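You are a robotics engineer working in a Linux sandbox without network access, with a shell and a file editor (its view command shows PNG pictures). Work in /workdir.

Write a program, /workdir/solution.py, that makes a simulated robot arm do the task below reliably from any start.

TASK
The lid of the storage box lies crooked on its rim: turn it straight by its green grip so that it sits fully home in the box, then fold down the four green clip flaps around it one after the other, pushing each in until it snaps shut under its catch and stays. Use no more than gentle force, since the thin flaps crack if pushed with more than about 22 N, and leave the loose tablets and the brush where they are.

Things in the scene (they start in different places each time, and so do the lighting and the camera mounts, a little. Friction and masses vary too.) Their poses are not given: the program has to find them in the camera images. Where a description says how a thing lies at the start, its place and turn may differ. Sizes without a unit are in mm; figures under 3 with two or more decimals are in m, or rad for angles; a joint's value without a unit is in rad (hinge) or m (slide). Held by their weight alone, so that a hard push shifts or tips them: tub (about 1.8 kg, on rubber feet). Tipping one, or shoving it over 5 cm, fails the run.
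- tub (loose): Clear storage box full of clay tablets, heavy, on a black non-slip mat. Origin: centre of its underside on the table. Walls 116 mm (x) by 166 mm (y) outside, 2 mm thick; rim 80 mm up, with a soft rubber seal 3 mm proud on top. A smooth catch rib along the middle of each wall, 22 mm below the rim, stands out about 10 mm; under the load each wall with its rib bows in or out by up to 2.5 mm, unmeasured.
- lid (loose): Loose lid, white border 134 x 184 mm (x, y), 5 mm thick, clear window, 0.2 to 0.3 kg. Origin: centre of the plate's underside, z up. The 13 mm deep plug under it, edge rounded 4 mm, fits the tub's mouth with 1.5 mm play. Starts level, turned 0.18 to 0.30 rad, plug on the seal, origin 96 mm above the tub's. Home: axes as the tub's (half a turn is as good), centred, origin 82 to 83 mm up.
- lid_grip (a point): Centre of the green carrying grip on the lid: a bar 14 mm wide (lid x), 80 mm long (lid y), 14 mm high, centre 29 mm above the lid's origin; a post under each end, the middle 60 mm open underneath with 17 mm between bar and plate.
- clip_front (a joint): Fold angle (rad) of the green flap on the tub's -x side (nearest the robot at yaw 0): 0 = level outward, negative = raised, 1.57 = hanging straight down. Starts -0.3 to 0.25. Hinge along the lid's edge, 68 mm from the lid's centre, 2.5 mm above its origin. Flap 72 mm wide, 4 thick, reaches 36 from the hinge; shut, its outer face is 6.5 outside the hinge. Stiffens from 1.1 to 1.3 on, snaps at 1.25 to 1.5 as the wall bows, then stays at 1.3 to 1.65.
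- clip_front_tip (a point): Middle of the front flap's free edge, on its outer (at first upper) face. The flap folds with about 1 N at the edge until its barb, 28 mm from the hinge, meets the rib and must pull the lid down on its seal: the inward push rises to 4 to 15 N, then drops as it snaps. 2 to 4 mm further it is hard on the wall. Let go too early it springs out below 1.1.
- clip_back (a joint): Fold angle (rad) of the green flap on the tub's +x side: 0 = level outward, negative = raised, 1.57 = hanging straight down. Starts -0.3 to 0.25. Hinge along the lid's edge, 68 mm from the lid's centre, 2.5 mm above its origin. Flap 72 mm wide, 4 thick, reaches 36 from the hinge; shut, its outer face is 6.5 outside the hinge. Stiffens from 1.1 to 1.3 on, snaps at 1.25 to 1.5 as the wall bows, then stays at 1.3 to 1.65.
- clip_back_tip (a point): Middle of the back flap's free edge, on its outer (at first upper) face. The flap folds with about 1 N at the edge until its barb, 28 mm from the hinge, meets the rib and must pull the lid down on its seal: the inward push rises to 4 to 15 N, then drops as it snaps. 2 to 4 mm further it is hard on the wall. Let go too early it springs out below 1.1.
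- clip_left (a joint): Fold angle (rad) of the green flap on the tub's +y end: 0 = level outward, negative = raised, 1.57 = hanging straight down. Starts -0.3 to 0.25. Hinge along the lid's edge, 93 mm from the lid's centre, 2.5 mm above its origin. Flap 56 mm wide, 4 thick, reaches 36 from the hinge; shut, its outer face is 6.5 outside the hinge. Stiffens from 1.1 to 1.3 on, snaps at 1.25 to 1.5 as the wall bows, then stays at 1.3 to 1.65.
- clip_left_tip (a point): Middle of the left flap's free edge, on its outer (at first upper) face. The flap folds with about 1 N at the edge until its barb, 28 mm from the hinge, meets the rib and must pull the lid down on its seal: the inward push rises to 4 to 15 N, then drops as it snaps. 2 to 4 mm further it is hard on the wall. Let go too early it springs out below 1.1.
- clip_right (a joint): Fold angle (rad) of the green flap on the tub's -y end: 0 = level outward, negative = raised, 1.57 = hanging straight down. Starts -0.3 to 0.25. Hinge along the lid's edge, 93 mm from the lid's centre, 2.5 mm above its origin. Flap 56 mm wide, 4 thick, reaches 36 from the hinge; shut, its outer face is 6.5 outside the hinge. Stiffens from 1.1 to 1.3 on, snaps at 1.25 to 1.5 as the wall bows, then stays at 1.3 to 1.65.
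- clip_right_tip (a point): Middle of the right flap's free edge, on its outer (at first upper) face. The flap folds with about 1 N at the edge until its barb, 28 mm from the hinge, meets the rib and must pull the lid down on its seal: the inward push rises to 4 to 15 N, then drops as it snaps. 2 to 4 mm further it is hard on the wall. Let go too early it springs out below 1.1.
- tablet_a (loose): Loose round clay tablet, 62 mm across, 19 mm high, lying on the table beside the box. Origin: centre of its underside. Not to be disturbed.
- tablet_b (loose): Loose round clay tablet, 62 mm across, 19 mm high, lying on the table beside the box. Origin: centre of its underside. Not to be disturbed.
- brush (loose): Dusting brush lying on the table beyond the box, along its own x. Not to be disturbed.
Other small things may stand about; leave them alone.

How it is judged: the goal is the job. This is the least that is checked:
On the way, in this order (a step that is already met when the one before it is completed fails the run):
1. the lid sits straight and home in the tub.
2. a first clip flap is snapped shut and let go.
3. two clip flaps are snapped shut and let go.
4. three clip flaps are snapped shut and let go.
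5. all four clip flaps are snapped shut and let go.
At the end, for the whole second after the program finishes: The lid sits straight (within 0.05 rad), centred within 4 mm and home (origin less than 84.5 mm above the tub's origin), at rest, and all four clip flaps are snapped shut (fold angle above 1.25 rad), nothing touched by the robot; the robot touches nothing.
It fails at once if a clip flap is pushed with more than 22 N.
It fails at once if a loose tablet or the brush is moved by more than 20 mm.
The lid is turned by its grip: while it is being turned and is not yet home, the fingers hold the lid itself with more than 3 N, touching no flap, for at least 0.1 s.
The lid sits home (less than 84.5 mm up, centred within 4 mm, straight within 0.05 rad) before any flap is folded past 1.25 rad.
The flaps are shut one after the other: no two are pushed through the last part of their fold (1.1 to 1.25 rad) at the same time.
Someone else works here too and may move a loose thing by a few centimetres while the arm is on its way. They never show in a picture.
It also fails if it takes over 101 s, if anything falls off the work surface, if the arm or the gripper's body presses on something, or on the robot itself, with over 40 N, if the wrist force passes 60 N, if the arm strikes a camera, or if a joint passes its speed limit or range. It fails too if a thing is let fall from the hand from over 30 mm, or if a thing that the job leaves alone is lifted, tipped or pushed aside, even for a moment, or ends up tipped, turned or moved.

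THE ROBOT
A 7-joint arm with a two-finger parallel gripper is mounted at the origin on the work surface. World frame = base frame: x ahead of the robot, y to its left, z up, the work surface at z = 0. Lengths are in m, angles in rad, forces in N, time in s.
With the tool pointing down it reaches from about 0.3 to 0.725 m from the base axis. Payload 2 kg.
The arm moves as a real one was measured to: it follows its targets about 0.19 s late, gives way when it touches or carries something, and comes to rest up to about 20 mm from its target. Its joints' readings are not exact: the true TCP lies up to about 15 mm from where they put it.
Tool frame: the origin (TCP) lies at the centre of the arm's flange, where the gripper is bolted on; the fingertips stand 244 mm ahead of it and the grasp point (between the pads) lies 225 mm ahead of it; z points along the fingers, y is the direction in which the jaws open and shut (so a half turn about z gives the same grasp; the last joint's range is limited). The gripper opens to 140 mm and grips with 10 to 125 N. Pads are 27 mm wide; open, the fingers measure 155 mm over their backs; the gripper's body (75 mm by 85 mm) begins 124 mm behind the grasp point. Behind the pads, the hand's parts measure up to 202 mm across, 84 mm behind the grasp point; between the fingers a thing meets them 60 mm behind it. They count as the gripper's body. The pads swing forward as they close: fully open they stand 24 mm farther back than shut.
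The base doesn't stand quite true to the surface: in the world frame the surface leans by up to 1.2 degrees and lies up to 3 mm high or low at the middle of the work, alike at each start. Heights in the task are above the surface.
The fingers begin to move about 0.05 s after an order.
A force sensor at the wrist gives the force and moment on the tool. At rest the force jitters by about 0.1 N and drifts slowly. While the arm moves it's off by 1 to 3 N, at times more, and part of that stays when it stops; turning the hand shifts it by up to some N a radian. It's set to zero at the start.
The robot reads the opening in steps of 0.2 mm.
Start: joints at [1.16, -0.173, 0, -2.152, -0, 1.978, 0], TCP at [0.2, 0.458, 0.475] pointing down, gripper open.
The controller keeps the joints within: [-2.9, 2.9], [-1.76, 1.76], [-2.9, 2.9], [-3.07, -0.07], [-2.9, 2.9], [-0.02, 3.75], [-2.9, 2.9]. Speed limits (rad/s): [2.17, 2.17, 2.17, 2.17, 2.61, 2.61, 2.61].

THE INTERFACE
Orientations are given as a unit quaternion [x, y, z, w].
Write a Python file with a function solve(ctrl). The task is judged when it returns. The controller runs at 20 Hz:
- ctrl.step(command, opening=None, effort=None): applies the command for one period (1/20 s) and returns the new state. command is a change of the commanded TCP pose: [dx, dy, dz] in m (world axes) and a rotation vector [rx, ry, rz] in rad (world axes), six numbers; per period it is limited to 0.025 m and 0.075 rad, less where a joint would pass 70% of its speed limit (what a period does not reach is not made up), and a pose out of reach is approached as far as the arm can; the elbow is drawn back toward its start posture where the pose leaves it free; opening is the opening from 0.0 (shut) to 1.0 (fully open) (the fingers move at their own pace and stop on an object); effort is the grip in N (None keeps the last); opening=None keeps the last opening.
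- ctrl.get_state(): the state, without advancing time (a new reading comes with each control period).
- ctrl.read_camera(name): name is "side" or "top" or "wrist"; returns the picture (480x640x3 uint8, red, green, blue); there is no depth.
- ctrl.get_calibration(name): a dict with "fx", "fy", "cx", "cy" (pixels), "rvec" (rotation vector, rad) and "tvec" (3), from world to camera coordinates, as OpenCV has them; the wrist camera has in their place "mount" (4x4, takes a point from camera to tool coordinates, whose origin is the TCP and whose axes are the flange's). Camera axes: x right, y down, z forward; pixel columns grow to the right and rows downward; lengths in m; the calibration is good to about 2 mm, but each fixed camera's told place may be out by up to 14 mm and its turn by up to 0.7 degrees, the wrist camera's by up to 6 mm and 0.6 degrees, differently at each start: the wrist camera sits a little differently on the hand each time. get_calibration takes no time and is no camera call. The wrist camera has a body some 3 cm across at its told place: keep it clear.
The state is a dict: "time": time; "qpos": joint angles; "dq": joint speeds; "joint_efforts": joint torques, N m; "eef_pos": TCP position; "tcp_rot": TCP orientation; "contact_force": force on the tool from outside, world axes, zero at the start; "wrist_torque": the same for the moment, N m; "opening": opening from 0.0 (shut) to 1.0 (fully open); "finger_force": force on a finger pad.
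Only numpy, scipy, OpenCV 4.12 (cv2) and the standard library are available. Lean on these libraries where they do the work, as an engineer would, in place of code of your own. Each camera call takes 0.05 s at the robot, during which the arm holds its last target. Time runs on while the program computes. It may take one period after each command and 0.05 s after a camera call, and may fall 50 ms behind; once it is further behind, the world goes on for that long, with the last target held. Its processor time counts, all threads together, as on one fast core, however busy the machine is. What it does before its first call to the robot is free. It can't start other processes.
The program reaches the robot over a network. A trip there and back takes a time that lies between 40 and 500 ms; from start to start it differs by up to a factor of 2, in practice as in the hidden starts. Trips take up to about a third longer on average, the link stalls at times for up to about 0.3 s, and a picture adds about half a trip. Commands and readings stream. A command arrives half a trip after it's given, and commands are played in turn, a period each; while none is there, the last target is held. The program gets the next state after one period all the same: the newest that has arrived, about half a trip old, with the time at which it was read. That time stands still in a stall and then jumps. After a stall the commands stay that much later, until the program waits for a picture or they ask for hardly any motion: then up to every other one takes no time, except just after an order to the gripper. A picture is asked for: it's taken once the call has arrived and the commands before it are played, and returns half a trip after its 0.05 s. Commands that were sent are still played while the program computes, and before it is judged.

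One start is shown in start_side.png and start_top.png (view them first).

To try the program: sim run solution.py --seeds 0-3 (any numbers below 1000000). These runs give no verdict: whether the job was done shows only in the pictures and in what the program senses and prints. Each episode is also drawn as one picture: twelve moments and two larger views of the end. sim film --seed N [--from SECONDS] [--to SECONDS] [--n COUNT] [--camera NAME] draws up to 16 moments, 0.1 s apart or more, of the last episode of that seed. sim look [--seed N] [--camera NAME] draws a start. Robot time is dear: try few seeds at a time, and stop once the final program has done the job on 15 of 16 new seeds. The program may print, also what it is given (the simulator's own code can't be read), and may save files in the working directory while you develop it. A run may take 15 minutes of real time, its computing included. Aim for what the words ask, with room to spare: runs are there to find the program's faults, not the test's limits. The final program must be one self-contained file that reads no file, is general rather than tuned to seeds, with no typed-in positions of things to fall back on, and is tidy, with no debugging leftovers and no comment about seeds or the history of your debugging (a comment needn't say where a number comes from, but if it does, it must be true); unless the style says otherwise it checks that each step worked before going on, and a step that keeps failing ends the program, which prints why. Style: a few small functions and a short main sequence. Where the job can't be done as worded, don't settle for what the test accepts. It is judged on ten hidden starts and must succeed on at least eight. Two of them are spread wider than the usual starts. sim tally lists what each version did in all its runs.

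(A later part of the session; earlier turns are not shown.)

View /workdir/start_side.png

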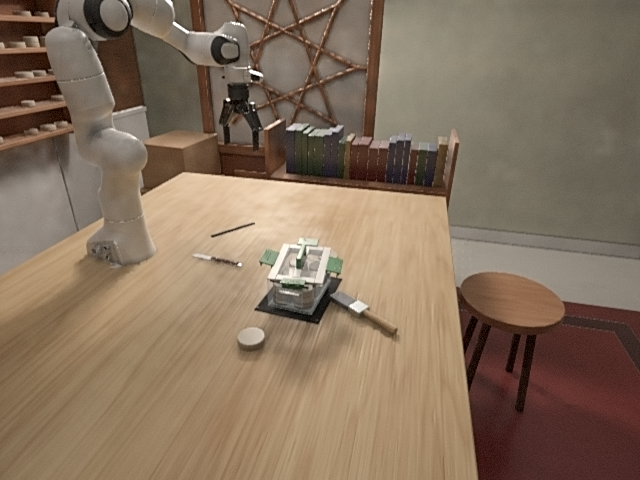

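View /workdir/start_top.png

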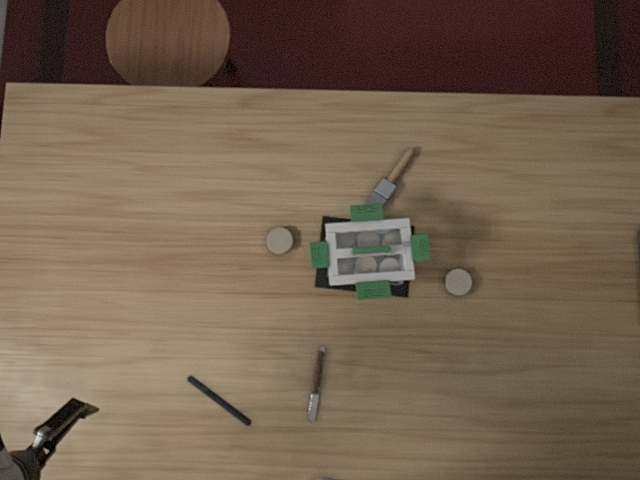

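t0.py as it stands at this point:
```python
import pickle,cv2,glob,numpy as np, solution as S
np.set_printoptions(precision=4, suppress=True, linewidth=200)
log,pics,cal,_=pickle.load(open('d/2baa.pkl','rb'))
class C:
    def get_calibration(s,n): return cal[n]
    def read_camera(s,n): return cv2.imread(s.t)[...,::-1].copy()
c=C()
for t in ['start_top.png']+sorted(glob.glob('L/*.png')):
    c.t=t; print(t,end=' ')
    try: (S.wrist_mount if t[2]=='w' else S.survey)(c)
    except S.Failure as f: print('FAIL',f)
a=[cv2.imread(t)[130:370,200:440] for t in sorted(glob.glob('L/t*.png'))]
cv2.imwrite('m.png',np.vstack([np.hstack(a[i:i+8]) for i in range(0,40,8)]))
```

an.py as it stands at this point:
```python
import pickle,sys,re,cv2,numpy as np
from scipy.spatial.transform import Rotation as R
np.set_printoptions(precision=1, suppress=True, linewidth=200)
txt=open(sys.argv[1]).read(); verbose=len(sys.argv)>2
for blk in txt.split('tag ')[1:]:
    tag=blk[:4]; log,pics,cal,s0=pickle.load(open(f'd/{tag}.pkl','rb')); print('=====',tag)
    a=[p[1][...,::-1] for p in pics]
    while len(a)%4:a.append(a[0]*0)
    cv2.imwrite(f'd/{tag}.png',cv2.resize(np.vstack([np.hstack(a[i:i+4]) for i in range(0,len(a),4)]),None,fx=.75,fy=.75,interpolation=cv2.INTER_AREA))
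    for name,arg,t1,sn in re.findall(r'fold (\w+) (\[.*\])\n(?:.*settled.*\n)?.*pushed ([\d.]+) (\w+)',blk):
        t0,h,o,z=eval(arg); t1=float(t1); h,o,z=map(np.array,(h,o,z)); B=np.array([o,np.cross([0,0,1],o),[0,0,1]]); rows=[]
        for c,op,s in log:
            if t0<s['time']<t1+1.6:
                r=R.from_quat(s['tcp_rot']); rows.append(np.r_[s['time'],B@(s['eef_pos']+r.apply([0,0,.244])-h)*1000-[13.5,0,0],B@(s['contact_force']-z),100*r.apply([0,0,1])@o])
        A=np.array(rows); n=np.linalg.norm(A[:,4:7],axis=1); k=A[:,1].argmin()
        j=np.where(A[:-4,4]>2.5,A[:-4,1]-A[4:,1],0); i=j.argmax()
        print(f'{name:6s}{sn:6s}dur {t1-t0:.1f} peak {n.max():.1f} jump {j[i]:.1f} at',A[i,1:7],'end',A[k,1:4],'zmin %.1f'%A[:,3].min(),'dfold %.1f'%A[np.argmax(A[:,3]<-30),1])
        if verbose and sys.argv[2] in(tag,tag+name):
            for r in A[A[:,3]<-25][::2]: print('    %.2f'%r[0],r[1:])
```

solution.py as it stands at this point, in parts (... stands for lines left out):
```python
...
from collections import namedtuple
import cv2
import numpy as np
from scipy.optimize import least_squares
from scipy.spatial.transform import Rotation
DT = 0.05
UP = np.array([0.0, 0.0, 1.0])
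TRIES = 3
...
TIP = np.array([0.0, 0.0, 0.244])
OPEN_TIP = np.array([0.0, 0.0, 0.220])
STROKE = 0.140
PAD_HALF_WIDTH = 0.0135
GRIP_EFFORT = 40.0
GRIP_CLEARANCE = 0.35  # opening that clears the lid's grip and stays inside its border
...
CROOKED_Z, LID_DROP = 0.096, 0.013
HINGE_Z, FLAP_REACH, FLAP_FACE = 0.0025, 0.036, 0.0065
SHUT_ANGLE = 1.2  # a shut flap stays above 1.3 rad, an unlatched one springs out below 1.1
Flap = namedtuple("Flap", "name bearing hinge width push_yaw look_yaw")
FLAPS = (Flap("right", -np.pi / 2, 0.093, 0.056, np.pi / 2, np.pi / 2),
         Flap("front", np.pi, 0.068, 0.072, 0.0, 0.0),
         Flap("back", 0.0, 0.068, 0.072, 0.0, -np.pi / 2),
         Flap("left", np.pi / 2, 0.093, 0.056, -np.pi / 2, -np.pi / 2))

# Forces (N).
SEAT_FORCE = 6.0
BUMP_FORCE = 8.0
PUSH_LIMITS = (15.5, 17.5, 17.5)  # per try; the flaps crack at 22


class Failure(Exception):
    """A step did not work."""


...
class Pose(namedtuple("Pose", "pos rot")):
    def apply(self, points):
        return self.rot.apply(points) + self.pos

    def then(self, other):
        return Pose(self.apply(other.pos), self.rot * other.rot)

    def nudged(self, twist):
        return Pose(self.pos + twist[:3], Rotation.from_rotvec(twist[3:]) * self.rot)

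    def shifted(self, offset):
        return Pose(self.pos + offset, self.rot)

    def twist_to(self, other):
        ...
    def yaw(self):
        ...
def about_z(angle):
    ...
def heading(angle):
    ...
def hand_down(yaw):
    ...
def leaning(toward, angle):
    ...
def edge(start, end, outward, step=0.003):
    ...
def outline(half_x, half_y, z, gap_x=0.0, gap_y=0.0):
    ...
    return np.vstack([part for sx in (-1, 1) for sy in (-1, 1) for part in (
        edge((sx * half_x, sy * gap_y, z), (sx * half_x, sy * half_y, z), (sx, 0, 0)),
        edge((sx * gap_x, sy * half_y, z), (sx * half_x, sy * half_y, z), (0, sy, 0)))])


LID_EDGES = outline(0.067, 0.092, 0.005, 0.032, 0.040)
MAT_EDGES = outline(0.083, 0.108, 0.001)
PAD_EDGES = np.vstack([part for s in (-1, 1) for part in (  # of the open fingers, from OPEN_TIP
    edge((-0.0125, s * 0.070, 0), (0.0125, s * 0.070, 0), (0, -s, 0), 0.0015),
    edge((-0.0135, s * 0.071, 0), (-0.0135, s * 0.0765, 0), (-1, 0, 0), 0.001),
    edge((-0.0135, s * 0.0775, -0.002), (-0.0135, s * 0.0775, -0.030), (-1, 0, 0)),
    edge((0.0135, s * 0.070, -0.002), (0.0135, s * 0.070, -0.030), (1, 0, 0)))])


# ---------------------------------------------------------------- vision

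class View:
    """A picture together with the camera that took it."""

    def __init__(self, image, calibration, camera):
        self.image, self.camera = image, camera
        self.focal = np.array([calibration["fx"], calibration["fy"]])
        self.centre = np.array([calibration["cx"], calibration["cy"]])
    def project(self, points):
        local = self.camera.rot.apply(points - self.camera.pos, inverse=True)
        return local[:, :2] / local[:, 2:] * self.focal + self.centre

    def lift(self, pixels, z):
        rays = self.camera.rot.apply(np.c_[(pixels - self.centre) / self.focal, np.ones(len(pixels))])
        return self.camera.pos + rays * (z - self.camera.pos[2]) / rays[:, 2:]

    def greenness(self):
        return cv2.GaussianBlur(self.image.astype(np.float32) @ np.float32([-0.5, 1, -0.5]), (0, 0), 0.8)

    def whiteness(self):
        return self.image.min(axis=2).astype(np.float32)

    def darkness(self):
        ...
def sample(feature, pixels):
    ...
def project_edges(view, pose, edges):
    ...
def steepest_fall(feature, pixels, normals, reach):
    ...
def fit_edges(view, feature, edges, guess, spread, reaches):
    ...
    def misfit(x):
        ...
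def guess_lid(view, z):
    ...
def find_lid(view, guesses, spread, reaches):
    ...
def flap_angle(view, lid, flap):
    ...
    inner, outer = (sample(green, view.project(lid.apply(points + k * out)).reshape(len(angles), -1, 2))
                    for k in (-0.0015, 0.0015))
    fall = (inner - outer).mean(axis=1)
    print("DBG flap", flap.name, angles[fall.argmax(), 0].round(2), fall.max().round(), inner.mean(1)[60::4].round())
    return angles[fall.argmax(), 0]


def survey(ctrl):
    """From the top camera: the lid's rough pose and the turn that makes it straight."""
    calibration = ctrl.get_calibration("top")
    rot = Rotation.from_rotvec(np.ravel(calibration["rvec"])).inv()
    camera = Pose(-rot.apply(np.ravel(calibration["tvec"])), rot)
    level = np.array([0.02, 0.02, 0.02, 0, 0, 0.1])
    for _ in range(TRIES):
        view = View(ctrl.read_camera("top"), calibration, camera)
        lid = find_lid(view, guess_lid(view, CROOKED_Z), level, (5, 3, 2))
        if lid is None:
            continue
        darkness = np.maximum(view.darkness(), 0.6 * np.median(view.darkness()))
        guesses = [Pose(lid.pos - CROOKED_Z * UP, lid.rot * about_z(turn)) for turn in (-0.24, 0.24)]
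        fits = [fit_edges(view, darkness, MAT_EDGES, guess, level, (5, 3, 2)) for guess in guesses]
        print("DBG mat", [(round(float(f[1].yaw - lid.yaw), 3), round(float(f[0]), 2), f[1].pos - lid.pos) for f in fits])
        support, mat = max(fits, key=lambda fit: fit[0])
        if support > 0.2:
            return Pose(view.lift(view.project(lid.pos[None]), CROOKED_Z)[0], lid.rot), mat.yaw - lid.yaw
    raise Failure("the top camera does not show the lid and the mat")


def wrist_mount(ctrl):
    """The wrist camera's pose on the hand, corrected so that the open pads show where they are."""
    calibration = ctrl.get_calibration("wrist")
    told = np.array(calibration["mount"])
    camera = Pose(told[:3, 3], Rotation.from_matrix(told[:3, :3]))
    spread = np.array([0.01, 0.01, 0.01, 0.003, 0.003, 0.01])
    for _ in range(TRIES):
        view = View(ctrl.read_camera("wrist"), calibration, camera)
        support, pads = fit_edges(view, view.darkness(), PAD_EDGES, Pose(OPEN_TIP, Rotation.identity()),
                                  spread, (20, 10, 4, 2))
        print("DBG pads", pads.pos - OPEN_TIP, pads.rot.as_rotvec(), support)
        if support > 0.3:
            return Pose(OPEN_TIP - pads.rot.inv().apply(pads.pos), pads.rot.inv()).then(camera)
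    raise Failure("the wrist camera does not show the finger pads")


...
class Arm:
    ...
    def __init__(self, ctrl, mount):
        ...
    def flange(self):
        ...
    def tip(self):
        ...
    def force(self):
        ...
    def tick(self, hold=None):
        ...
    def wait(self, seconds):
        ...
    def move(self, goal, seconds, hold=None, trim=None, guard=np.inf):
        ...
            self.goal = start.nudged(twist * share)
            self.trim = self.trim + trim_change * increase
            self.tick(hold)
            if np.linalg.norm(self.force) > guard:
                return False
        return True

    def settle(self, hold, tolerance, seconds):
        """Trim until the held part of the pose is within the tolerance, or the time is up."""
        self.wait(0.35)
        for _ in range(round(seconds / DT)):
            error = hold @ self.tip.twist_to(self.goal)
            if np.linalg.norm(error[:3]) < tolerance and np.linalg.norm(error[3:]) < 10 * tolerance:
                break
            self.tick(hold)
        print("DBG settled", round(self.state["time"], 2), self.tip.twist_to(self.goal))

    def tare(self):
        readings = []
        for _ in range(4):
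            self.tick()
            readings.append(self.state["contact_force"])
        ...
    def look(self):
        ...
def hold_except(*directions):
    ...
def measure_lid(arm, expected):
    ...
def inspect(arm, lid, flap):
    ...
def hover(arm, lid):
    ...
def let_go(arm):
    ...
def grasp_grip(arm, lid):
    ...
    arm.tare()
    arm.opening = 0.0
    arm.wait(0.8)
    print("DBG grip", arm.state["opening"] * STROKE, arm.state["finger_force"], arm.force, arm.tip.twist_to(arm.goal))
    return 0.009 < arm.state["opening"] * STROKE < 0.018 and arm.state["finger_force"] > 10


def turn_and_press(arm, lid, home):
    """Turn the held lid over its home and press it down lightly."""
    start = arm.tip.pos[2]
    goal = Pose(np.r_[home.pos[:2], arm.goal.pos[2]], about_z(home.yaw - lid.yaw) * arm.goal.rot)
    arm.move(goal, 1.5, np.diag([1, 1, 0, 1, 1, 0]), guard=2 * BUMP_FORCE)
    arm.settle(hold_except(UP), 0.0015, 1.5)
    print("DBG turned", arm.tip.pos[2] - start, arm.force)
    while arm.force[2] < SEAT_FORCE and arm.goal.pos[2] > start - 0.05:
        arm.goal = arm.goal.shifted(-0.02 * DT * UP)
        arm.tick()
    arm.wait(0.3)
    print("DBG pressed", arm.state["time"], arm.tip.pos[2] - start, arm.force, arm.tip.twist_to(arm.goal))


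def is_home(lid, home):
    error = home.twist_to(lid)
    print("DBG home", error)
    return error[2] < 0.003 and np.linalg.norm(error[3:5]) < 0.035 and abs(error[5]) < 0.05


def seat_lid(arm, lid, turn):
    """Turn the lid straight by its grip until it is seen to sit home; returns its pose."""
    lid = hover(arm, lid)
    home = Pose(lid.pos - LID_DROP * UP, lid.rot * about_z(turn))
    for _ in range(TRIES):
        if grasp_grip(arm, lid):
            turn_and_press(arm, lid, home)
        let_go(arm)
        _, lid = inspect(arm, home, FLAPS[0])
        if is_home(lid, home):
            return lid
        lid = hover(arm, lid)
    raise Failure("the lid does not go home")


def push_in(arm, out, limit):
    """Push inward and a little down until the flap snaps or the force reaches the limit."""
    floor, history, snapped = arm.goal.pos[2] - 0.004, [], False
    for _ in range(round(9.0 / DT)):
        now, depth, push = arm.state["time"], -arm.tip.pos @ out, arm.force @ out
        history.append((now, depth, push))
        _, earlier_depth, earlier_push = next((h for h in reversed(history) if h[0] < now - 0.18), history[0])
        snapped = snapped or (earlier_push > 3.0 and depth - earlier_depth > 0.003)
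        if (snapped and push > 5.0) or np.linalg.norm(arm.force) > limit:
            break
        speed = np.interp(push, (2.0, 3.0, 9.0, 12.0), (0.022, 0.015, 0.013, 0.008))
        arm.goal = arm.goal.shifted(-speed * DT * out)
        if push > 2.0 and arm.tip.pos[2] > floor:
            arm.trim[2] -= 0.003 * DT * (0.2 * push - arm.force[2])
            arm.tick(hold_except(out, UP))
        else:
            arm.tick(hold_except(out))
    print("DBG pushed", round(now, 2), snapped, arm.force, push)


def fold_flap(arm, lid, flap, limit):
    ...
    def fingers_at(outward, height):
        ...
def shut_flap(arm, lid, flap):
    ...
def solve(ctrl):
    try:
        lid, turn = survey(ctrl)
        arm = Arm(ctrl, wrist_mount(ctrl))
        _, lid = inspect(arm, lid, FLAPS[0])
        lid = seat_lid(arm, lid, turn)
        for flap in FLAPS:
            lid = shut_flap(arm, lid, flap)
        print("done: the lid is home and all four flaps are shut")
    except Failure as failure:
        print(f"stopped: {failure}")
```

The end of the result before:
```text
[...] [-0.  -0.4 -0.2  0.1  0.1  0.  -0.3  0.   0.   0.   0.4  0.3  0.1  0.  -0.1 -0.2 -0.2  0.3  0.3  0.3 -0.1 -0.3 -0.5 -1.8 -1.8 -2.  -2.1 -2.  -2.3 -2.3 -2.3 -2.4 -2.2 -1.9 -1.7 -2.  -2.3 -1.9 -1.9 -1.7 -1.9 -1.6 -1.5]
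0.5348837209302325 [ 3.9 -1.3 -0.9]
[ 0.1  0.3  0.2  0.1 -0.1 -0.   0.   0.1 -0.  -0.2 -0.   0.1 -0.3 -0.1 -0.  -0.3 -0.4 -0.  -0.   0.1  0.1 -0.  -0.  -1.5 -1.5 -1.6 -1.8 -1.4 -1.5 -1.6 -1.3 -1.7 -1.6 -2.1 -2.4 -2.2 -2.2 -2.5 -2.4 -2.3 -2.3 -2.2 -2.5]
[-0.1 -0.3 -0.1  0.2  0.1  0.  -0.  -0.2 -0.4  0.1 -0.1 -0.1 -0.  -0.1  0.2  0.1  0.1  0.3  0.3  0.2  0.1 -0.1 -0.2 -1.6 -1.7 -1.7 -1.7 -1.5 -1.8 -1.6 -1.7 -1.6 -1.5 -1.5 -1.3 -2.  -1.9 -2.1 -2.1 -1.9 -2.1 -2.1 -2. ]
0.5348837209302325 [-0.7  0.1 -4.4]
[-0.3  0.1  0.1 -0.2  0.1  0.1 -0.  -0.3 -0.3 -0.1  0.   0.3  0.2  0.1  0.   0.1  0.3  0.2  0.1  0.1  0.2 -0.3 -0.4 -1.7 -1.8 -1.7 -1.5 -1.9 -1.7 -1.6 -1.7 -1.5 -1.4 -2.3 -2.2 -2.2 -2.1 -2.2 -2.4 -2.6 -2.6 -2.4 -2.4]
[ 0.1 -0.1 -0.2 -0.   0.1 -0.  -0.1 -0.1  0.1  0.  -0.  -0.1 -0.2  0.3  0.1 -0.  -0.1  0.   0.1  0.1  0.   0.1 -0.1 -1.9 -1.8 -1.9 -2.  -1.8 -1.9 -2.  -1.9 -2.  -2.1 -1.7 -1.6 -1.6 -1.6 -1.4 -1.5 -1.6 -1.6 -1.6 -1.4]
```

```bash
cd /workdir; python3 - <<'E'
s=open('solution.py').read()
def rep(a,b):
    global s
    assert s.count(a)==1,a
    s=s.replace(a,b)
def between(a,b,new):
    global s
    i=s.index(a); j=s.index(b,i); s=s[:i]+new+s[j:]
between("PAD_EDGES =","\n\n# ---------------------------------------------------------------- vision",'''PAD_EDGES = np.vstack([part for s in (-1, 1) for part in (  # the open pads' silhouette, from OPEN_TIP
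    edge((-0.0115, s * 0.070, 0), (0.0115, s * 0.070, 0), (0, -s, 0), 0.0015),
    edge((-0.0125, s * 0.071, 0), (-0.0125, s * 0.0765, 0), (-1, 0, 0), 0.001),
    edge((-0.0125, s * 0.0775, -0.002), (-0.0125, s * 0.0775, -0.030), (-1, 0, 0)),
    edge((0.0125, s * 0.070, -0.002), (0.0125, s * 0.070, -0.030), (1, 0, 0)))])
''')
rep("PUSH_LIMITS = (15.5, 17.5, 17.5)  # per try; the flaps crack at 22","PUSH_RANGES = ((7.5, 15.5), (12.0, 17.0), (15.0, 17.5))  # least and most, per try; a flap cracks at 22")
rep('''    def nudged(self''','''    def inverse(self):
        return Pose(-self.rot.inv().apply(self.pos), self.rot.inv())

    def nudged(self''')
between("def survey","    level =",'''def survey(ctrl):
    """From the top camera: the lid's rough pose, and its home as seen from the lid."""
    calibration = ctrl.get_calibration("top")
    camera = Pose(np.ravel(calibration["tvec"]), Rotation.from_rotvec(np.ravel(calibration["rvec"]))).inverse()
''')
rep('''            return Pose(view.lift(view.project(lid.pos[None]), CROOKED_Z)[0], lid.rot), mat.yaw - lid.yaw
''','''            lid, mat = view.at_height(lid, CROOKED_Z), view.at_height(mat, 0.0)
            return lid, lid.inverse().then(mat.shifted((CROOKED_Z - LID_DROP) * UP))
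''')
rep('''    def greenness''','''    def at_height(self, pose, z):
        """The pose slid along its line of sight to a known height."""
        return Pose(self.lift(self.project(pose.pos[None]), z)[0], pose.rot)

    def greenness''')
rep("return Pose(OPEN_TIP - pads.rot.inv().apply(pads.pos), pads.rot.inv()).then(camera)","return pads.inverse().shifted(OPEN_TIP).then(camera)")
between("    def settle","        print(\"DBG settled",'''    def settle(self, hold, tolerance, seconds):
        """Trim until within the tolerance; after `seconds`, a few times the tolerance will do."""
        self.wait(0.35)
        for waited in np.arange(0, seconds + 2.0, DT):
            error = hold @ self.tip.twist_to(self.goal)
            size = max(np.linalg.norm(error[:3]), 0.1 * np.linalg.norm(error[3:]))
            if size < (tolerance if waited < seconds else 2.5 * tolerance):
                break
            self.tick(hold)
''')
between("def turn_and_press","def push_in",'''def turn_lid(arm, lid, home):
    """Turn the held lid straight and centre it over the tub."""
    goal = Pose(np.r_[home.pos[:2], arm.goal.pos[2]], about_z(home.yaw - lid.yaw) * arm.goal.rot)
    arm.move(goal, 1.5, np.diag([1, 1, 0, 1, 1, 0]), guard=2 * BUMP_FORCE)
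    arm.settle(hold_except(UP), 0.0015, 1.5)


def press_lid(arm, seated_z):
    """Press the held lid down lightly, wiggling it for as long as it stays on the rim."""
    while arm.force[2] < SEAT_FORCE and arm.goal.pos[2] > seated_z - 0.035:
        arm.goal = arm.goal.shifted(-0.02 * DT * UP)
        arm.tick()
    arm.wait(0.3)
    print("DBG pressed", arm.state["time"], arm.tip.pos[2] - seated_z, arm.force, arm.tip.twist_to(arm.goal))
    centre = arm.goal
    for t in np.arange(0, 6.0, DT):
        if arm.tip.pos[2] < seated_z + 0.001 or np.linalg.norm(arm.force) > 3 * SEAT_FORCE:
            break
        centre = centre.shifted(-0.003 * DT * (SEAT_FORCE - arm.force[2]) * UP)
        arm.goal = centre.nudged(min(t / 2, 1) * np.r_[0.02 * heading(4 * t), 0.07 * np.sin(6.5 * t) * UP])
        arm.tick()
    print("DBG wiggled", t, arm.tip.pos[2] - seated_z, arm.force)


def is_home(lid, home):
    error = home.twist_to(lid)
    print("DBG home", error)
    return error[2] < 0.002 and np.linalg.norm(error[3:5]) < 0.04 and abs(error[5]) < 0.1


def seat_lid(arm, lid, to_home):
    """Turn the lid straight by its grip until it is seen to sit home; returns its pose."""
    for _ in range(TRIES):
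        lid = hover(arm, lid)
        home = lid.then(to_home)
        held = grasp_grip(arm, lid)
        if held:
            seated_z = arm.tip.pos[2] + home.pos[2] - lid.pos[2]
            turn_lid(arm, lid, home)
            press_lid(arm, seated_z)
        let_go(arm)
        _, lid = inspect(arm, home, FLAPS[0])
        if is_home(lid, home):
            return lid
        if held:
            to_home = lid.inverse().then(home)
    raise Failure("the lid does not go home")


''')
between("def push_in","def solve",'''def push_in(arm, hinge, out, least, most):
    """Push inward and a little down until the flap has snapped or the force reaches `most`.

    The snap shows as a sudden advance of the fingers under load.
    """
    history, snapped = [], False
    for _ in range(round(9.0 / DT)):
        now, gap, push = arm.state["time"], (arm.tip.pos - hinge) @ out - PAD_HALF_WIDTH, arm.force @ out
        history.append((now, gap, push))
        _, earlier_gap, earlier_push = next((h for h in reversed(history) if h[0] < now - 0.18), history[0])
        snapped = snapped or (earlier_push > 3.0 and earlier_gap - gap > 0.003 and gap < 0.019)
        if (snapped and push > least) or np.linalg.norm(arm.force) > most or gap < -0.008:
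            break
        speed = np.interp(push, (2.0, 3.0, 9.0, 12.0), (0.022, 0.015, 0.013, 0.008))
        arm.goal = arm.goal.shifted(-speed * DT * out)
        if push > 2.0 and arm.tip.pos[2] > hinge[2] - 0.046:
            arm.trim = arm.trim - 0.003 * DT * (0.2 * push - arm.force[2]) * np.r_[UP, 0, 0, 0]
            arm.tick(hold_except(out, UP))
        else:
            arm.tick(hold_except(out))
    print("DBG pushed", round(now, 2), snapped, arm.force, push)


def fold_flap(arm, lid, flap, push_range):
    """Fold the flap down and push it in with the side of the shut fingers, then rise clear."""
    out = heading(lid.yaw + flap.bearing)
    hinge = lid.apply(flap.hinge * heading(flap.bearing) + HINGE_Z * UP)
    hand = leaning(out, 0.06) * hand_down(lid.yaw + flap.push_yaw)

    def fingers_at(gap, height):
        return Pose(hinge + (gap + PAD_HALF_WIDTH) * out + height * UP, hand)

    arm.opening = 0.0
    arm.move(fingers_at(0.021, 0.04), 1.2)
    arm.settle(hold_except(UP), 0.003, 0.8)
    arm.tare()
    print("DBG fold", flap.name, [arm.state["time"], hinge.round(4).tolist(), out.round(4).tolist(), arm.zero.round(2).tolist()])
    if arm.move(fingers_at(0.022, -0.039), 1.7, hold_except(UP), guard=BUMP_FORCE):
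        arm.settle(hold_except(out), 0.008, 0.5)
        unloaded = arm.trim
        push_in(arm, hinge, out, *push_range)
        arm.move(fingers_at(0.036, -0.035), 0.7, trim=unloaded)
    arm.move(fingers_at(0.036, 0.06), 0.8)


def shut_flap(arm, lid, flap):
    """Push the flap until it is seen to stay shut; returns the lid's pose."""
    for push_range in PUSH_RANGES:
        fold_flap(arm, lid, flap, push_range)
        view, seen = inspect(arm, lid, flap)
        change = lid.twist_to(seen)
        lid = lid.nudged(change / 2) if np.linalg.norm(change[:3]) < 0.008 else seen  # average unless moved
        if flap_angle(view, seen, flap) > SHUT_ANGLE:
            return lid
    raise Failure(f"the {flap.name} flap does not stay shut")


''')
rep("lid, turn = survey","lid, to_home = survey"); rep("seat_lid(arm, lid, turn)","seat_lid(arm, lid, to_home)")
rep("if support > 0.3:","if support > 0.4:")
open('solution.py','w').write(s)
E
python3 t0.py | grep -c FAIL; python3 t0.py | grep pads | head -8
cat solution.py harness.txt > dev.py; sim run dev.py --seeds 0,116,120,126 > r.txt; grep -v "settled\|DBG fold" r.txt | cut -c1-170; python3 an.py r.txt
```

```text
0
L/w100.png DBG pads [ 0.0025  0.0005 -0.0021] [-0.0001 -0.0007  0.0113] 0.8095238095238095
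L/w101.png DBG pads [ 0.0018 -0.0006 -0.0035] [-0.     -0.0002 -0.0058] 0.8571428571428571
L/w102.png DBG pads [-0.0035  0.0003  0.0035] [ 0.0002 -0.0005  0.0009] 0.8571428571428571
L/w103.png DBG pads [ 0.0018 -0.0028 -0.0013] [ 0.0001 -0.0004  0.0036] 0.8571428571428571
L/w104.png DBG pads [ 0.002   0.0011 -0.0028] [ 0.0004 -0.0003  0.0024] 0.8571428571428571
L/w105.png DBG pads [-0.0021 -0.0052 -0.0027] [ 0.     -0.0005 -0.0087] 0.8571428571428571
L/w106.png DBG pads [-0.0012 -0.0003 -0.0036] [-0.0005 -0.0004  0.0011] 0.8571428571428571
L/w107.png DBG pads [-0.0021 -0.0011  0.0005] [-0.0002 -0.028  -0.0057] 0.8571428571428571
seed 0: ran (62.3 s, 0.06 s of it while the program computed)
  peaks (forces smoothed over 0.04 s; joint_speed as a share of its limit): {'wrist_N': 11.64, 'joint_speed': 0.55}
  printed:
    tag 3b6e
    DBG lid [ 0.5557 -0.1374  0.1086] [-0.1303  0.     -0.    ] 1.0
    DBG mat [(-0.263, 0.46, array([-0.0046, -0.0035, -0.0999])), (0.231, 0.06, array([-0.0082, -0.004 , -0.105 ]))]
    DBG pads [ 0.0024 -0.0013 -0.0032] [-0.0005 -0.0006 -0.0047] 0.8571428571428571
    DBG lid [ 0.5538 -0.1495  0.102 ] [-0.1424 -0.003  -0.01  ] 0.92
    DBG lid [ 0.5544 -0.1492  0.1028] [-0.1403 -0.0083 -0.0151] 0.93
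    DBG grip 0.012084000000000001 42.31188654899597 [-1.1012  0.3959  0.784 ] [-0.0028  0.001   0.0004  0.0022  0.0064 -0.0026]
    DBG pressed 16.375 -0.0015316408397467451 [1.1492 0.7018 9.5878] [ 0.0012  0.0002 -0.019   0.0016  0.0059  0.003 ]
    DBG wiggled 0.0 -0.0015316408397467451 [1.1492 0.7018 9.5878]
    DBG lid [ 0.5483 -0.1546  0.0899] [-0.4094 -0.0023 -0.0156] 0.99
    DBG home [-0.0013 -0.0024  0.     -0.0004  0.0059 -0.0064]
    DBG pushed 26.3 True [-4.1805 -8.9769 -0.6853] 9.89908611461879
    DBG lid [ 0.5498 -0.1522  0.0894] [-0.4049  0.0004 -0.0176] 0.97
    DBG flap right 1.68 12.0 [-3. -3. -3. -2. -2. -1. -0.  0.  6. 12. 16. 19. 27.]
    DBG pushed 36.89 True [-7.4055  2.8754  3.3426] 7.938771851934001
    DBG lid [ 0.5506 -0.1523  0.0903] [-0.4083 -0.007  -0.0312] 1.0
    DBG flap front 1.66 19.0 [-3. -3. -3. -3. -3. -3. -2. -1. -0.  0.  7. 19. 37.]
    DBG pushed 47.12 True [ 8.4061 -3.3255 -0.7013] 9.035747996654699
    DBG lid [ 0.5482 -0.1536  0.0899] [-0.413   0.0093 -0.0256] 1.0
    DBG flap back 1.68 18.0 [-3. -3. -3. -3. -3. -2. -2. -0.  4. 11. 14. 19. 36.]
    DBG pushed 57.64 True [0.3397 8.3166 1.8734] 7.761745341351691
    DBG lid [ 0.5506 -0.152   0.0905] [-0.4102  0.0018 -0.0255] 1.0
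    DBG flap left 1.46 14.0 [-4. -4. -4. -4. -4. -4. -3. -1.  2. 14. 25. 31. 38.]
    done: the lid is home and all four flaps are shut
seed 116: ran (60.73 s, 0.05 s of it while the program computed)
  peaks (forces smoothed over 0.04 s; joint_speed as a share of its limit): {'wrist_N': 9.85, 'joint_speed': 0.59}
  printed:
    tag 4ab7
    DBG lid [0.5747 0.1693 0.0991] [ 0.5955  0.     -0.    ] 1.0
    DBG mat [(-0.241, 0.47, array([-0.0023, -0.0013, -0.0939])), (0.002, 0.14, array([ 0.0062,  0.0135, -0.0653]))]
    DBG pads [-0.0065  0.003  -0.0007] [ 0.0002 -0.0179  0.0089] 0.8571428571428571
    DBG lid [0.5756 0.1705 0.1027] [ 0.5861 -0.0035 -0.0019] 0.4
    DBG lid [0.5883 0.1512 0.1034] [ 0.5866 -0.0024  0.0033] 0.95
    DBG lid [0.5894 0.1511 0.1036] [ 0.5866 -0.0026 -0.0003] 0.95
    DBG grip 0.012084000000000001 42.38596022129059 [-1.3013  0.273   1.3258] [ 0.0006  0.0001  0.0008 -0.0004  0.002  -0.0001]
    DBG pressed 14.2417 -0.0015047748851003268 [-3.701  -0.9527  9.5018] [-0.0015  0.0004 -0.0147  0.0017 -0.0061  0.0011]
    DBG wiggled 0.0 -0.0015047748851003268 [-3.701  -0.9527  9.5018]
    DBG lid [0.5884 0.1476 0.0901] [ 0.3431 -0.003  -0.0002] 1.0
    DBG home [ 0.0012 -0.0024 -0.0005  0.0001 -0.0003 -0.0023]
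    DBG pushed 24.26 True [ 3.4688 -6.8309 -4.2865] 7.599726551037611
    DBG lid [0.5881 0.1494 0.0901] [ 0.3467 -0.0023 -0.0056] 1.0
    DBG flap right 1.68 17.0 [-0. -0. -0. -0. -0. -0. -0. -0.  1.  6. 11. 13. 27.]
    DBG pushed 34.74 True [-7.3231 -2.1389  2.445 ] 7.615013471805014
    DBG lid [0.5932 0.151  0.0906] [ 0.344  -0.0214 -0.0028] 0.98
    DBG flap front 1.66 20.0 [-1. -1. -1. -1. -1. -1. -1. -0. -0. -0.  1. 12. 31.]
    DBG pushed 45.02 True [ 7.203   2.3922 -0.6251] 7.587657453734155
    DBG lid [0.5897 0.1477 0.0902] [ 0.3408 -0.007  -0.0309] 0.99
    DBG flap back 1.5 12.0 [ 1.  1.  1.  1.  1.  0. -0. -0. -0.  5. 16. 25. 37.]
    DBG pushed 56.11 True [-5.0975  6.2278  2.605 ] 7.578618816424324
    DBG lid [0.591  0.1488 0.0918] [ 0.3426 -0.0165 -0.0227] 1.0
    DBG flap left 1.66 14.0 [-0. -0. -1. -0. -0. -0. -1. -1.  0.  8. 17. 24. 38.]
    done: the lid is home and all four flaps are shut
seed 120: ran (60.67 s, 0.05 s of it while the program computed)
  peaks (forces smoothed over 0.04 s; joint_speed as a share of its limit): {'wrist_N': 11.9, 'joint_speed': 0.48}
  printed:
    tag 9f34
    DBG lid [ 0.4776 -0.2041  0.1019] [ 0.3447  0.     -0.    ] 1.0
    DBG mat [(-0.22, 0.41, array([-0.0016, -0.0032, -0.0931])), (0.291, 0.06, array([ 0.0104,  0.0048, -0.0765]))]
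    DBG pads [-0.0023  0.0029  0.    ] [-0.     -0.0144  0.0055] 0.8690476190476191
    DBG lid [ 0.4778 -0.2013  0.102 ] [ 0.3274  0.012  -0.0049] 0.88
    DBG lid [ 0.4795 -0.2006  0.1029] [ 0.3284 -0.001  -0.0099] 0.96
    DBG grip 0.012084000000000001 42.39592730998993 [-0.3007  0.2977  1.3836] [ 0.0002 -0.0004  0.0009  0.0009  0.0004  0.0109]
    DBG pressed 14.4333 -0.0013451487285358887 [-3.2532  3.2406  9.9878] [-0.0009 -0.0025 -0.0138 -0.0065 -0.0057 -0.006 ]
    DBG wiggled 0.0 -0.0013451487285358887 [-3.2532  3.2406  9.9878]
    DBG lid [ 0.4766 -0.2044  0.0892] [ 0.1114  0.0097 -0.0072] 0.98
    DBG home [-0.0012 -0.0001 -0.0007  0.0027  0.0108  0.0032]
    DBG pushed 24.57 True [ 0.7767 -7.502  -4.0336] 7.54184500620619
    DBG lid [ 0.4777 -0.2032  0.0896] [ 0.1106  0.0091 -0.0105] 0.92
    DBG flap right 1.68 13.0 [ 1.  1.  1.  1.  1.  0. -0. -1.  1.  8. 13. 15. 25.]
    DBG pushed 34.95 True [-7.6949  0.9531  2.2891] 7.542145651766542
    DBG lid [ 0.4793 -0.2029  0.0906] [ 0.1055 -0.0125 -0.0196] 0.98
    DBG flap front 1.68 19.0 [ 2.  2.  2.  2.  2.  1.  0. -0. -0.  2.  8. 14. 30.]
    DBG pushed 45.07 True [7.7974 0.0254 1.5188] 7.7545197296989805
    DBG lid [ 0.4791 -0.2053  0.0905] [ 0.1064  0.0006 -0.0387] 0.98
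    DBG flap back 1.66 16.0 [-0. -0.  0.  0.  0. -0. -0. -0.  0.  6. 13. 19. 34.]
    DBG pushed 55.92 True [-1.0832  7.4427  1.6645] 7.515874918969218
    DBG lid [ 0.4802 -0.2028  0.0908] [ 0.1042  0.0028 -0.0324] 1.0
    DBG flap left 1.62 15.0 [ 2.  2.  2.  2.  2.  2.  1. -0. -0.  1. 10. 24. 37.]
    done: the lid is home and all four flaps are shut
seed 126: ran (60.63 s, 0.06 s of it while the program computed)
  peaks (forces smoothed over 0.04 s; joint_speed as a share of its limit): {'wrist_N': 11.15, 'joint_speed': 0.62}
  printed:
    tag 465a
    DBG lid [0.592  0.0621 0.1034] [ 0.6747  0.     -0.    ] 1.0
    DBG mat [(-0.287, 0.4, array([ 0.0003,  0.0035, -0.0964])), (0.275, 0.05, array([-0.0106, -0.0028, -0.0963]))]
    DBG pads [-0.0006  0.0016 -0.0012] [ 0.     -0.0255  0.0016] 0.9166666666666666
    DBG lid [0.5951 0.0599 0.1032] [0.6624 0.0117 0.0015] 1.0
    DBG lid [0.5964 0.0597 0.1031] [0.6614 0.0045 0.0003] 1.0
    DBG grip 0.012084000000000001 42.21307575702667 [-0.5658  0.0889  0.7406] [ 0.001   0.0001  0.0011  0.0002  0.0011 -0.0006]
    DBG pressed 15.8667 -0.0015255770335777102 [-3.3151 -0.32    9.7339] [-0.002  -0.0007 -0.0153 -0.0004 -0.0019  0.0038]
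    DBG wiggled 0.0 -0.0015255770335777102 [-3.3151 -0.32    9.7339]
    DBG lid [0.5972 0.061  0.0894] [0.3725 0.0121 0.0027] 1.0
    DBG home [ 0.0005 -0.0022 -0.0007  0.0024  0.0077 -0.0014]
    DBG pushed 25.96 True [ 2.6243 -7.3453 -4.2132] 7.796680066582837
    DBG lid [0.5967 0.0615 0.0896] [0.3743 0.0111 0.    ] 1.0
    DBG flap right 1.68 12.0 [ 2.  2.  2.  2.  1.  1.  0. -0.  1.  7. 12. 15. 26.]
    DBG pushed 36.2 True [-7.6562 -1.6652  2.1447] 7.7359703980359615
    DBG lid [0.6033 0.0636 0.0911] [ 0.3697 -0.0304 -0.0007] 1.0
    DBG flap front 1.68 16.0 [ 1.  1.  1.  1.  1.  0. -0. -0.  1.  7. 14. 18. 32.]
    DBG pushed 45.98 True [ 7.215   2.1843 -0.4851] 7.515705592061355
    DBG lid [0.6022 0.0584 0.0903] [ 0.3701 -0.0227 -0.0318] 1.0
    DBG flap back 1.68 20.0 [-0. -0. -0. -0. -0. -0. -0. -0. -0.  0.  4. 12. 30.]
    DBG pushed 56.07 True [-2.7626  8.3407 -0.2329] 8.77478378252847
    DBG lid [0.6035 0.06   0.0912] [ 0.3688 -0.0292 -0.0332] 1.0
    DBG flap left 1.42 14.0 [ 2.  2.  2.  2.  2.  2.  1.  0.  5. 18. 25. 30. 35.]
    done: the lid is home and all four flaps are shut
seed 0 drawn, picture: /workdir/pics/film_9_0.png
seed 116 drawn, picture: /workdir/pics/film_9_116.png
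seed 120 drawn, picture: /workdir/pics/film_9_120.png
seed 126 drawn, picture: /workdir/pics/film_9_126.png
4 run
===== 3b6e
right True  dur 4.6 peak 9.9 jump 5.5 at [ 12.2   0.8 -44.1   7.1   0.8  -0.7] end [  6.7   0.5 -45.2] zmin -45.4 dfold 25.3
front True  dur 4.1 peak 10.8 jump 4.7 at [ 11.7   0.7 -42.9   4.2  -0.2  -0.6] end [  6.2   0.3 -43.8] zmin -44.3 dfold 23.3
back  True  dur 4.8 peak 11.3 jump 6.0 at [ 16.4   0.4 -45.6  10.9   0.8  -3. ] end [ 10.4   0.1 -49.5] zmin -49.5 dfold 24.8
left  True  dur 4.0 peak 10.0 jump 5.0 at [ 20.1   0.7 -42.2   4.5   2.1  -0.2] end [ 14.5  -1.7 -44. ] zmin -44.0 dfold 23.5
===== 4ab7
right True  dur 4.7 peak 8.8 jump 5.2 at [ 12.3   1.4 -45.2   4.5  -0.3  -0. ] end [  6.9   0.9 -45.5] zmin -46.7 dfold 23.4
front True  dur 4.3 peak 9.8 jump 4.7 at [  7.5  -0.2 -43.    4.7  -0.7  -0.9] end [  2.6   0.  -42.9] zmin -43.6 dfold 23.6
back  True  dur 5.0 peak 9.1 jump 5.4 at [ 11.9  -0.2 -42.8   5.8  -0.   -1.5] end [  6.1  -0.2 -45.5] zmin -45.7 dfold 23.8
left  True  dur 4.6 peak 9.1 jump 4.9 at [ 18.8   1.2 -42.4   4.9   1.9  -0.5] end [ 13.7  -0.8 -43.4] zmin -43.5 dfold 24.0
===== 9f34
right True  dur 4.6 peak 8.9 jump 5.5 at [ 13.6   1.3 -45.7   5.4  -0.2  -1.5] end [  8.    1.3 -46.4] zmin -47.8 dfold 24.9
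front True  dur 4.2 peak 10.4 jump 4.9 at [ 11.7  -2.5 -44.1   4.7  -0.4  -0.4] end [  5.8  -0.6 -46. ] zmin -46.0 dfold 22.3
back  True  dur 5.2 peak 9.1 jump 5.4 at [ 16.3  -2.5 -42.    6.9  -1.4  -2.5] end [ 10.4  -1.6 -44.9] zmin -45.2 dfold 24.8
left  True  dur 4.2 peak 9.9 jump 4.8 at [ 17.5  -1.1 -40.9   4.8  -0.8  -1.1] end [ 12.3  -0.7 -41.7] zmin -41.7 dfold 24.8
===== 465a
right True  dur 4.6 peak 10.1 jump 5.2 at [ 14.6   0.2 -45.5   5.3  -0.8  -1.1] end [  9.3   0.5 -45.4] zmin -47.1 dfold 24.9
front True  dur 4.2 peak 8.8 jump 4.7 at [  9.5  -1.5 -44.4   4.4  -0.9  -0.7] end [  4.4  -0.6 -44.8] zmin -45.3 dfold 22.7
back  True  dur 5.0 peak 8.5 jump 5.3 at [ 12.9  -0.8 -41.5   5.1  -1.   -1.5] end [  7.4  -0.8 -44.2] zmin -44.9 dfold 26.1
left  True  dur 3.6 peak 8.8 jump 5.2 at [ 21.   -0.6 -40.8   5.9  -0.6  -0.6] end [ 15.7  -0.4 -42.2] zmin -42.5 dfold 24.1
```

```bash
cd /workdir; sed -i 's/spread = np.array(\[0.01, 0.01, 0.01, 0.003, 0.003, 0.01\])/spread = np.array([0.01, 0.01, 0.01, 0, 0, 0.01])/' solution.py; python3 t0.py | grep pads | awk '{print $NF}' | sort | head -3
cat > inj.txt <<'E'

_survey=survey
def survey(ctrl):
    lid,h=_survey(ctrl)
    a=lid.yaw>0.1
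    print('inject',a)
    if a: return lid.shifted(np.array([0.035,-0.035,0])), h.nudged(np.array([0.009,0,0,0,0,0]))
    return lid.shifted(np.array([-0.035,0.04,0])), h.nudged(np.array([0,-0.007,0,0,0,0.07]))
E
cat solution.py inj.txt harness.txt > dev.py; sim run dev.py --seeds 100,101 > r.txt; grep -v "settled\|DBG fold" r.txt | cut -c1-170; python3 an.py r.txt
```

```text
0.7380952380952381
0.8095238095238095
0.8095238095238095
seed 100: ran (65.11 s, 0.06 s of it while the program computed)
  peaks (forces smoothed over 0.04 s; joint_speed as a share of its limit): {'wrist_N': 10.85, 'joint_speed': 0.59}
  printed:
    tag 266e
    DBG lid [0.5926 0.0145 0.0999] [-0.0799  0.     -0.    ] 1.0
    DBG mat [(-0.285, 0.41, array([-0.0046, -0.0006, -0.1009])), (0.009, 0.12, array([ 0.0122,  0.004 , -0.0752]))]
    inject False
    DBG pads [ 0.0025  0.0004 -0.0021] [0.     0.     0.0115] 0.8095238095238095
    DBG lid [0.5531 0.0634 0.0867] [-0.0897  0.0041 -0.0023] 0.17
    DBG lid [0.6039 0.0261 0.1027] [-0.0898  0.0042 -0.0087] 0.88
    DBG lid [0.6047 0.0265 0.1027] [-0.091  -0.0097 -0.0114] 0.97
    DBG grip 0.012084000000000001 41.68870031833649 [ 0.1884  0.314  -0.0212] [-0.0018 -0.0002  0.0015 -0.0004  0.0019 -0.0001]
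    DBG pressed 16.1083 0.010048559384449707 [-3.406  -1.1031  9.7205] [ 0.0031 -0.0015 -0.0196  0.0016 -0.0009 -0.0016]
    DBG wiggled 3.3000000000000003 0.0001470501901738308 [-5.1707  5.4045  5.0504]
    DBG lid [0.6007 0.0238 0.0896] [-0.3697  0.0004 -0.0114] 0.97
    DBG home [ 0.0016  0.0051 -0.0002  0.0003  0.0093 -0.0638]
    DBG pushed 29.55 True [-3.4658 -6.729   0.8864] 7.526607246683018
    DBG lid [0.6015 0.0256 0.0896] [-0.3748  0.0015 -0.0132] 1.0
    DBG flap right 1.68 15.0 [ 2.  2.  2.  2.  2.  1.  1.  1.  2.  5. 11. 17. 28.]
    DBG pushed 39.74 True [-7.8027  1.5177  2.4693] 7.8204037756600036
    DBG lid [0.6015 0.0276 0.0907] [-0.3782 -0.015  -0.0167] 1.0
    DBG flap front 1.5 13.0 [ 3.  3.  3.  3.  3.  3.  2.  2.  2.  8. 19. 28. 38.]
    DBG pushed 49.99 True [ 7.2664 -2.6278  0.9585] 7.723877544618217
    DBG lid [0.5996 0.0252 0.0888] [-0.3864 -0.0095 -0.0191] 1.0
    DBG flap back 1.68 21.0 [ 1.  2.  2.  2.  2.  1.  1.  2.  3.  8. 10. 14. 32.]
    DBG pushed 60.37 True [ 1.3296  7.7708 -2.0186] 7.708665343686291
    DBG lid [0.6015 0.0258 0.0903] [-0.3807 -0.0109 -0.0178] 1.0
    DBG flap left 1.66 15.0 [ 2.  2.  2.  2.  2.  2.  2.  1.  1.  2. 10. 22. 36.]
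    done: the lid is home and all four flaps are shut
seed 101: ran (61.48 s, 0.06 s of it while the program computed)
  peaks (forces smoothed over 0.04 s; joint_speed as a share of its limit): {'wrist_N': 11.09, 'joint_speed': 0.64}
  printed:
    tag f2f8
    DBG lid [0.61  0.076 0.101] [ 0.2953  0.     -0.    ] 1.0
    DBG mat [(-0.219, 0.49, array([ 0.0023, -0.0041, -0.0997])), (-0.002, 0.2, array([ 0.0148,  0.008 , -0.0857]))]
    inject True
    DBG pads [ 0.0018 -0.0006 -0.0035] [ 0.     0.    -0.006] 0.8571428571428571
    DBG lid [0.6483 0.0416 0.1083] [ 0.2663 -0.0477  0.0606] 0.28
    DBG lid [0.618  0.0717 0.1018] [ 0.2756  0.0035 -0.0063] 0.93
    DBG lid [0.6186 0.0718 0.103 ] [ 0.2761 -0.0107 -0.0091] 0.98
    DBG grip 0.012311999999999998 41.82840943336487 [-0.7324  0.0468  0.5664] [ 0.0007  0.0001  0.0023  0.      0.0011 -0.0001]
    DBG pressed 16.9333 -0.001923287934763207 [ 1.721  -0.0627  9.3544] [ 0.0104  0.0022 -0.0199 -0.0019 -0.0108  0.0069]
    DBG wiggled 0.0 -0.001923287934763207 [ 1.721  -0.0627  9.3544]
    DBG lid [0.6188 0.066  0.0898] [ 0.0521 -0.0035 -0.0104] 0.92
    DBG home [-0.0102 -0.0038 -0.0004 -0.0013  0.0072 -0.0051]
    DBG pushed 26.29 True [-0.078  -7.5884 -0.1712] 7.5740501011129435
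    DBG lid [0.6191 0.0679 0.0894] [ 0.0551 -0.0001 -0.0124] 0.99
    DBG flap right 1.34 10.0 [ 1.  1.  1.  1.  1.  0.  0.  4. 13. 17. 19. 21. 28.]
    DBG pushed 36.62 True [-7.6397 -0.4967  2.8601] 7.655352655403791
    DBG lid [0.6207 0.0691 0.0905] [ 0.0541 -0.0184 -0.0089] 0.98
    DBG flap front 1.68 19.0 [ 1.  1.  1.  1.  2.  2.  1.  0.  0.  5. 12. 17. 33.]
    DBG pushed 46.47 True [ 7.5449  0.9605 -3.1213] 7.585661513572526
    DBG lid [0.6185 0.0671 0.0892] [ 0.0481 -0.0133 -0.0248] 1.0
    DBG flap back 1.66 19.0 [-1. -1. -1. -1. -1. -0. -0.  0.  3.  9. 12. 17. 36.]
    DBG pushed 56.98 True [-2.2793  7.5855  2.1372] 7.692109101682224
    DBG lid [0.6213 0.0686 0.0909] [ 0.0536 -0.0186 -0.021 ] 1.0
    DBG flap left 1.64 14.0 [ 2.  2.  2.  2.  2.  2.  1.  0. -0.  1.  9. 21. 35.]
    done: the lid is home and all four flaps are shut
seed 100 drawn, picture: /workdir/pics/film_11_100.png
seed 101 drawn, picture: /workdir/pics/film_11_101.png
2 run
===== 266e
right True  dur 4.7 peak 9.2 jump 5.3 at [ 10.6  -0.4 -42.5   5.8   0.2  -0.7] end [  4.9  -0.9 -44.2] zmin -44.2 dfold 25.5
front True  dur 4.1 peak 11.1 jump 5.2 at [ 16.7   1.5 -43.3   4.6   0.1  -0.2] end [ 10.7   0.8 -45.1] zmin -45.2 dfold 23.4
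back  True  dur 4.6 peak 9.0 jump 5.6 at [ 13.9   1.6 -44.5   8.5   1.4  -2.6] end [  8.3   1.3 -47.6] zmin -47.6 dfold 24.1
left  True  dur 3.8 peak 8.1 jump 5.1 at [ 15.6  -3.5 -43.7   5.6   0.6  -1.7] end [ 10.5  -3.6 -44.9] zmin -44.9 dfold 22.3
===== f2f8
right True  dur 4.0 peak 7.6 jump 5.3 at [ 14.5   0.8 -44.4   6.1   0.2  -0.9] end [  9.2   0.4 -45.9] zmin -45.9 dfold 23.8
front True  dur 4.1 peak 9.3 jump 5.1 at [ 13.1  -0.1 -42.9   4.1  -0.3  -0.5] end [  7.5  -0.1 -43.3] zmin -43.9 dfold 23.2
back  True  dur 4.6 peak 9.6 jump 5.4 at [ 15.3  -0.6 -44.2   6.2   0.4  -1.5] end [  9.7  -0.7 -46.2] zmin -47.7 dfold 23.8
left  True  dur 4.0 peak 9.2 jump 4.8 at [ 15.6  -0.6 -41.7   3.7   1.3  -0.5] end [ 10.5  -1.9 -43.2] zmin -43.3 dfold 22.6
```

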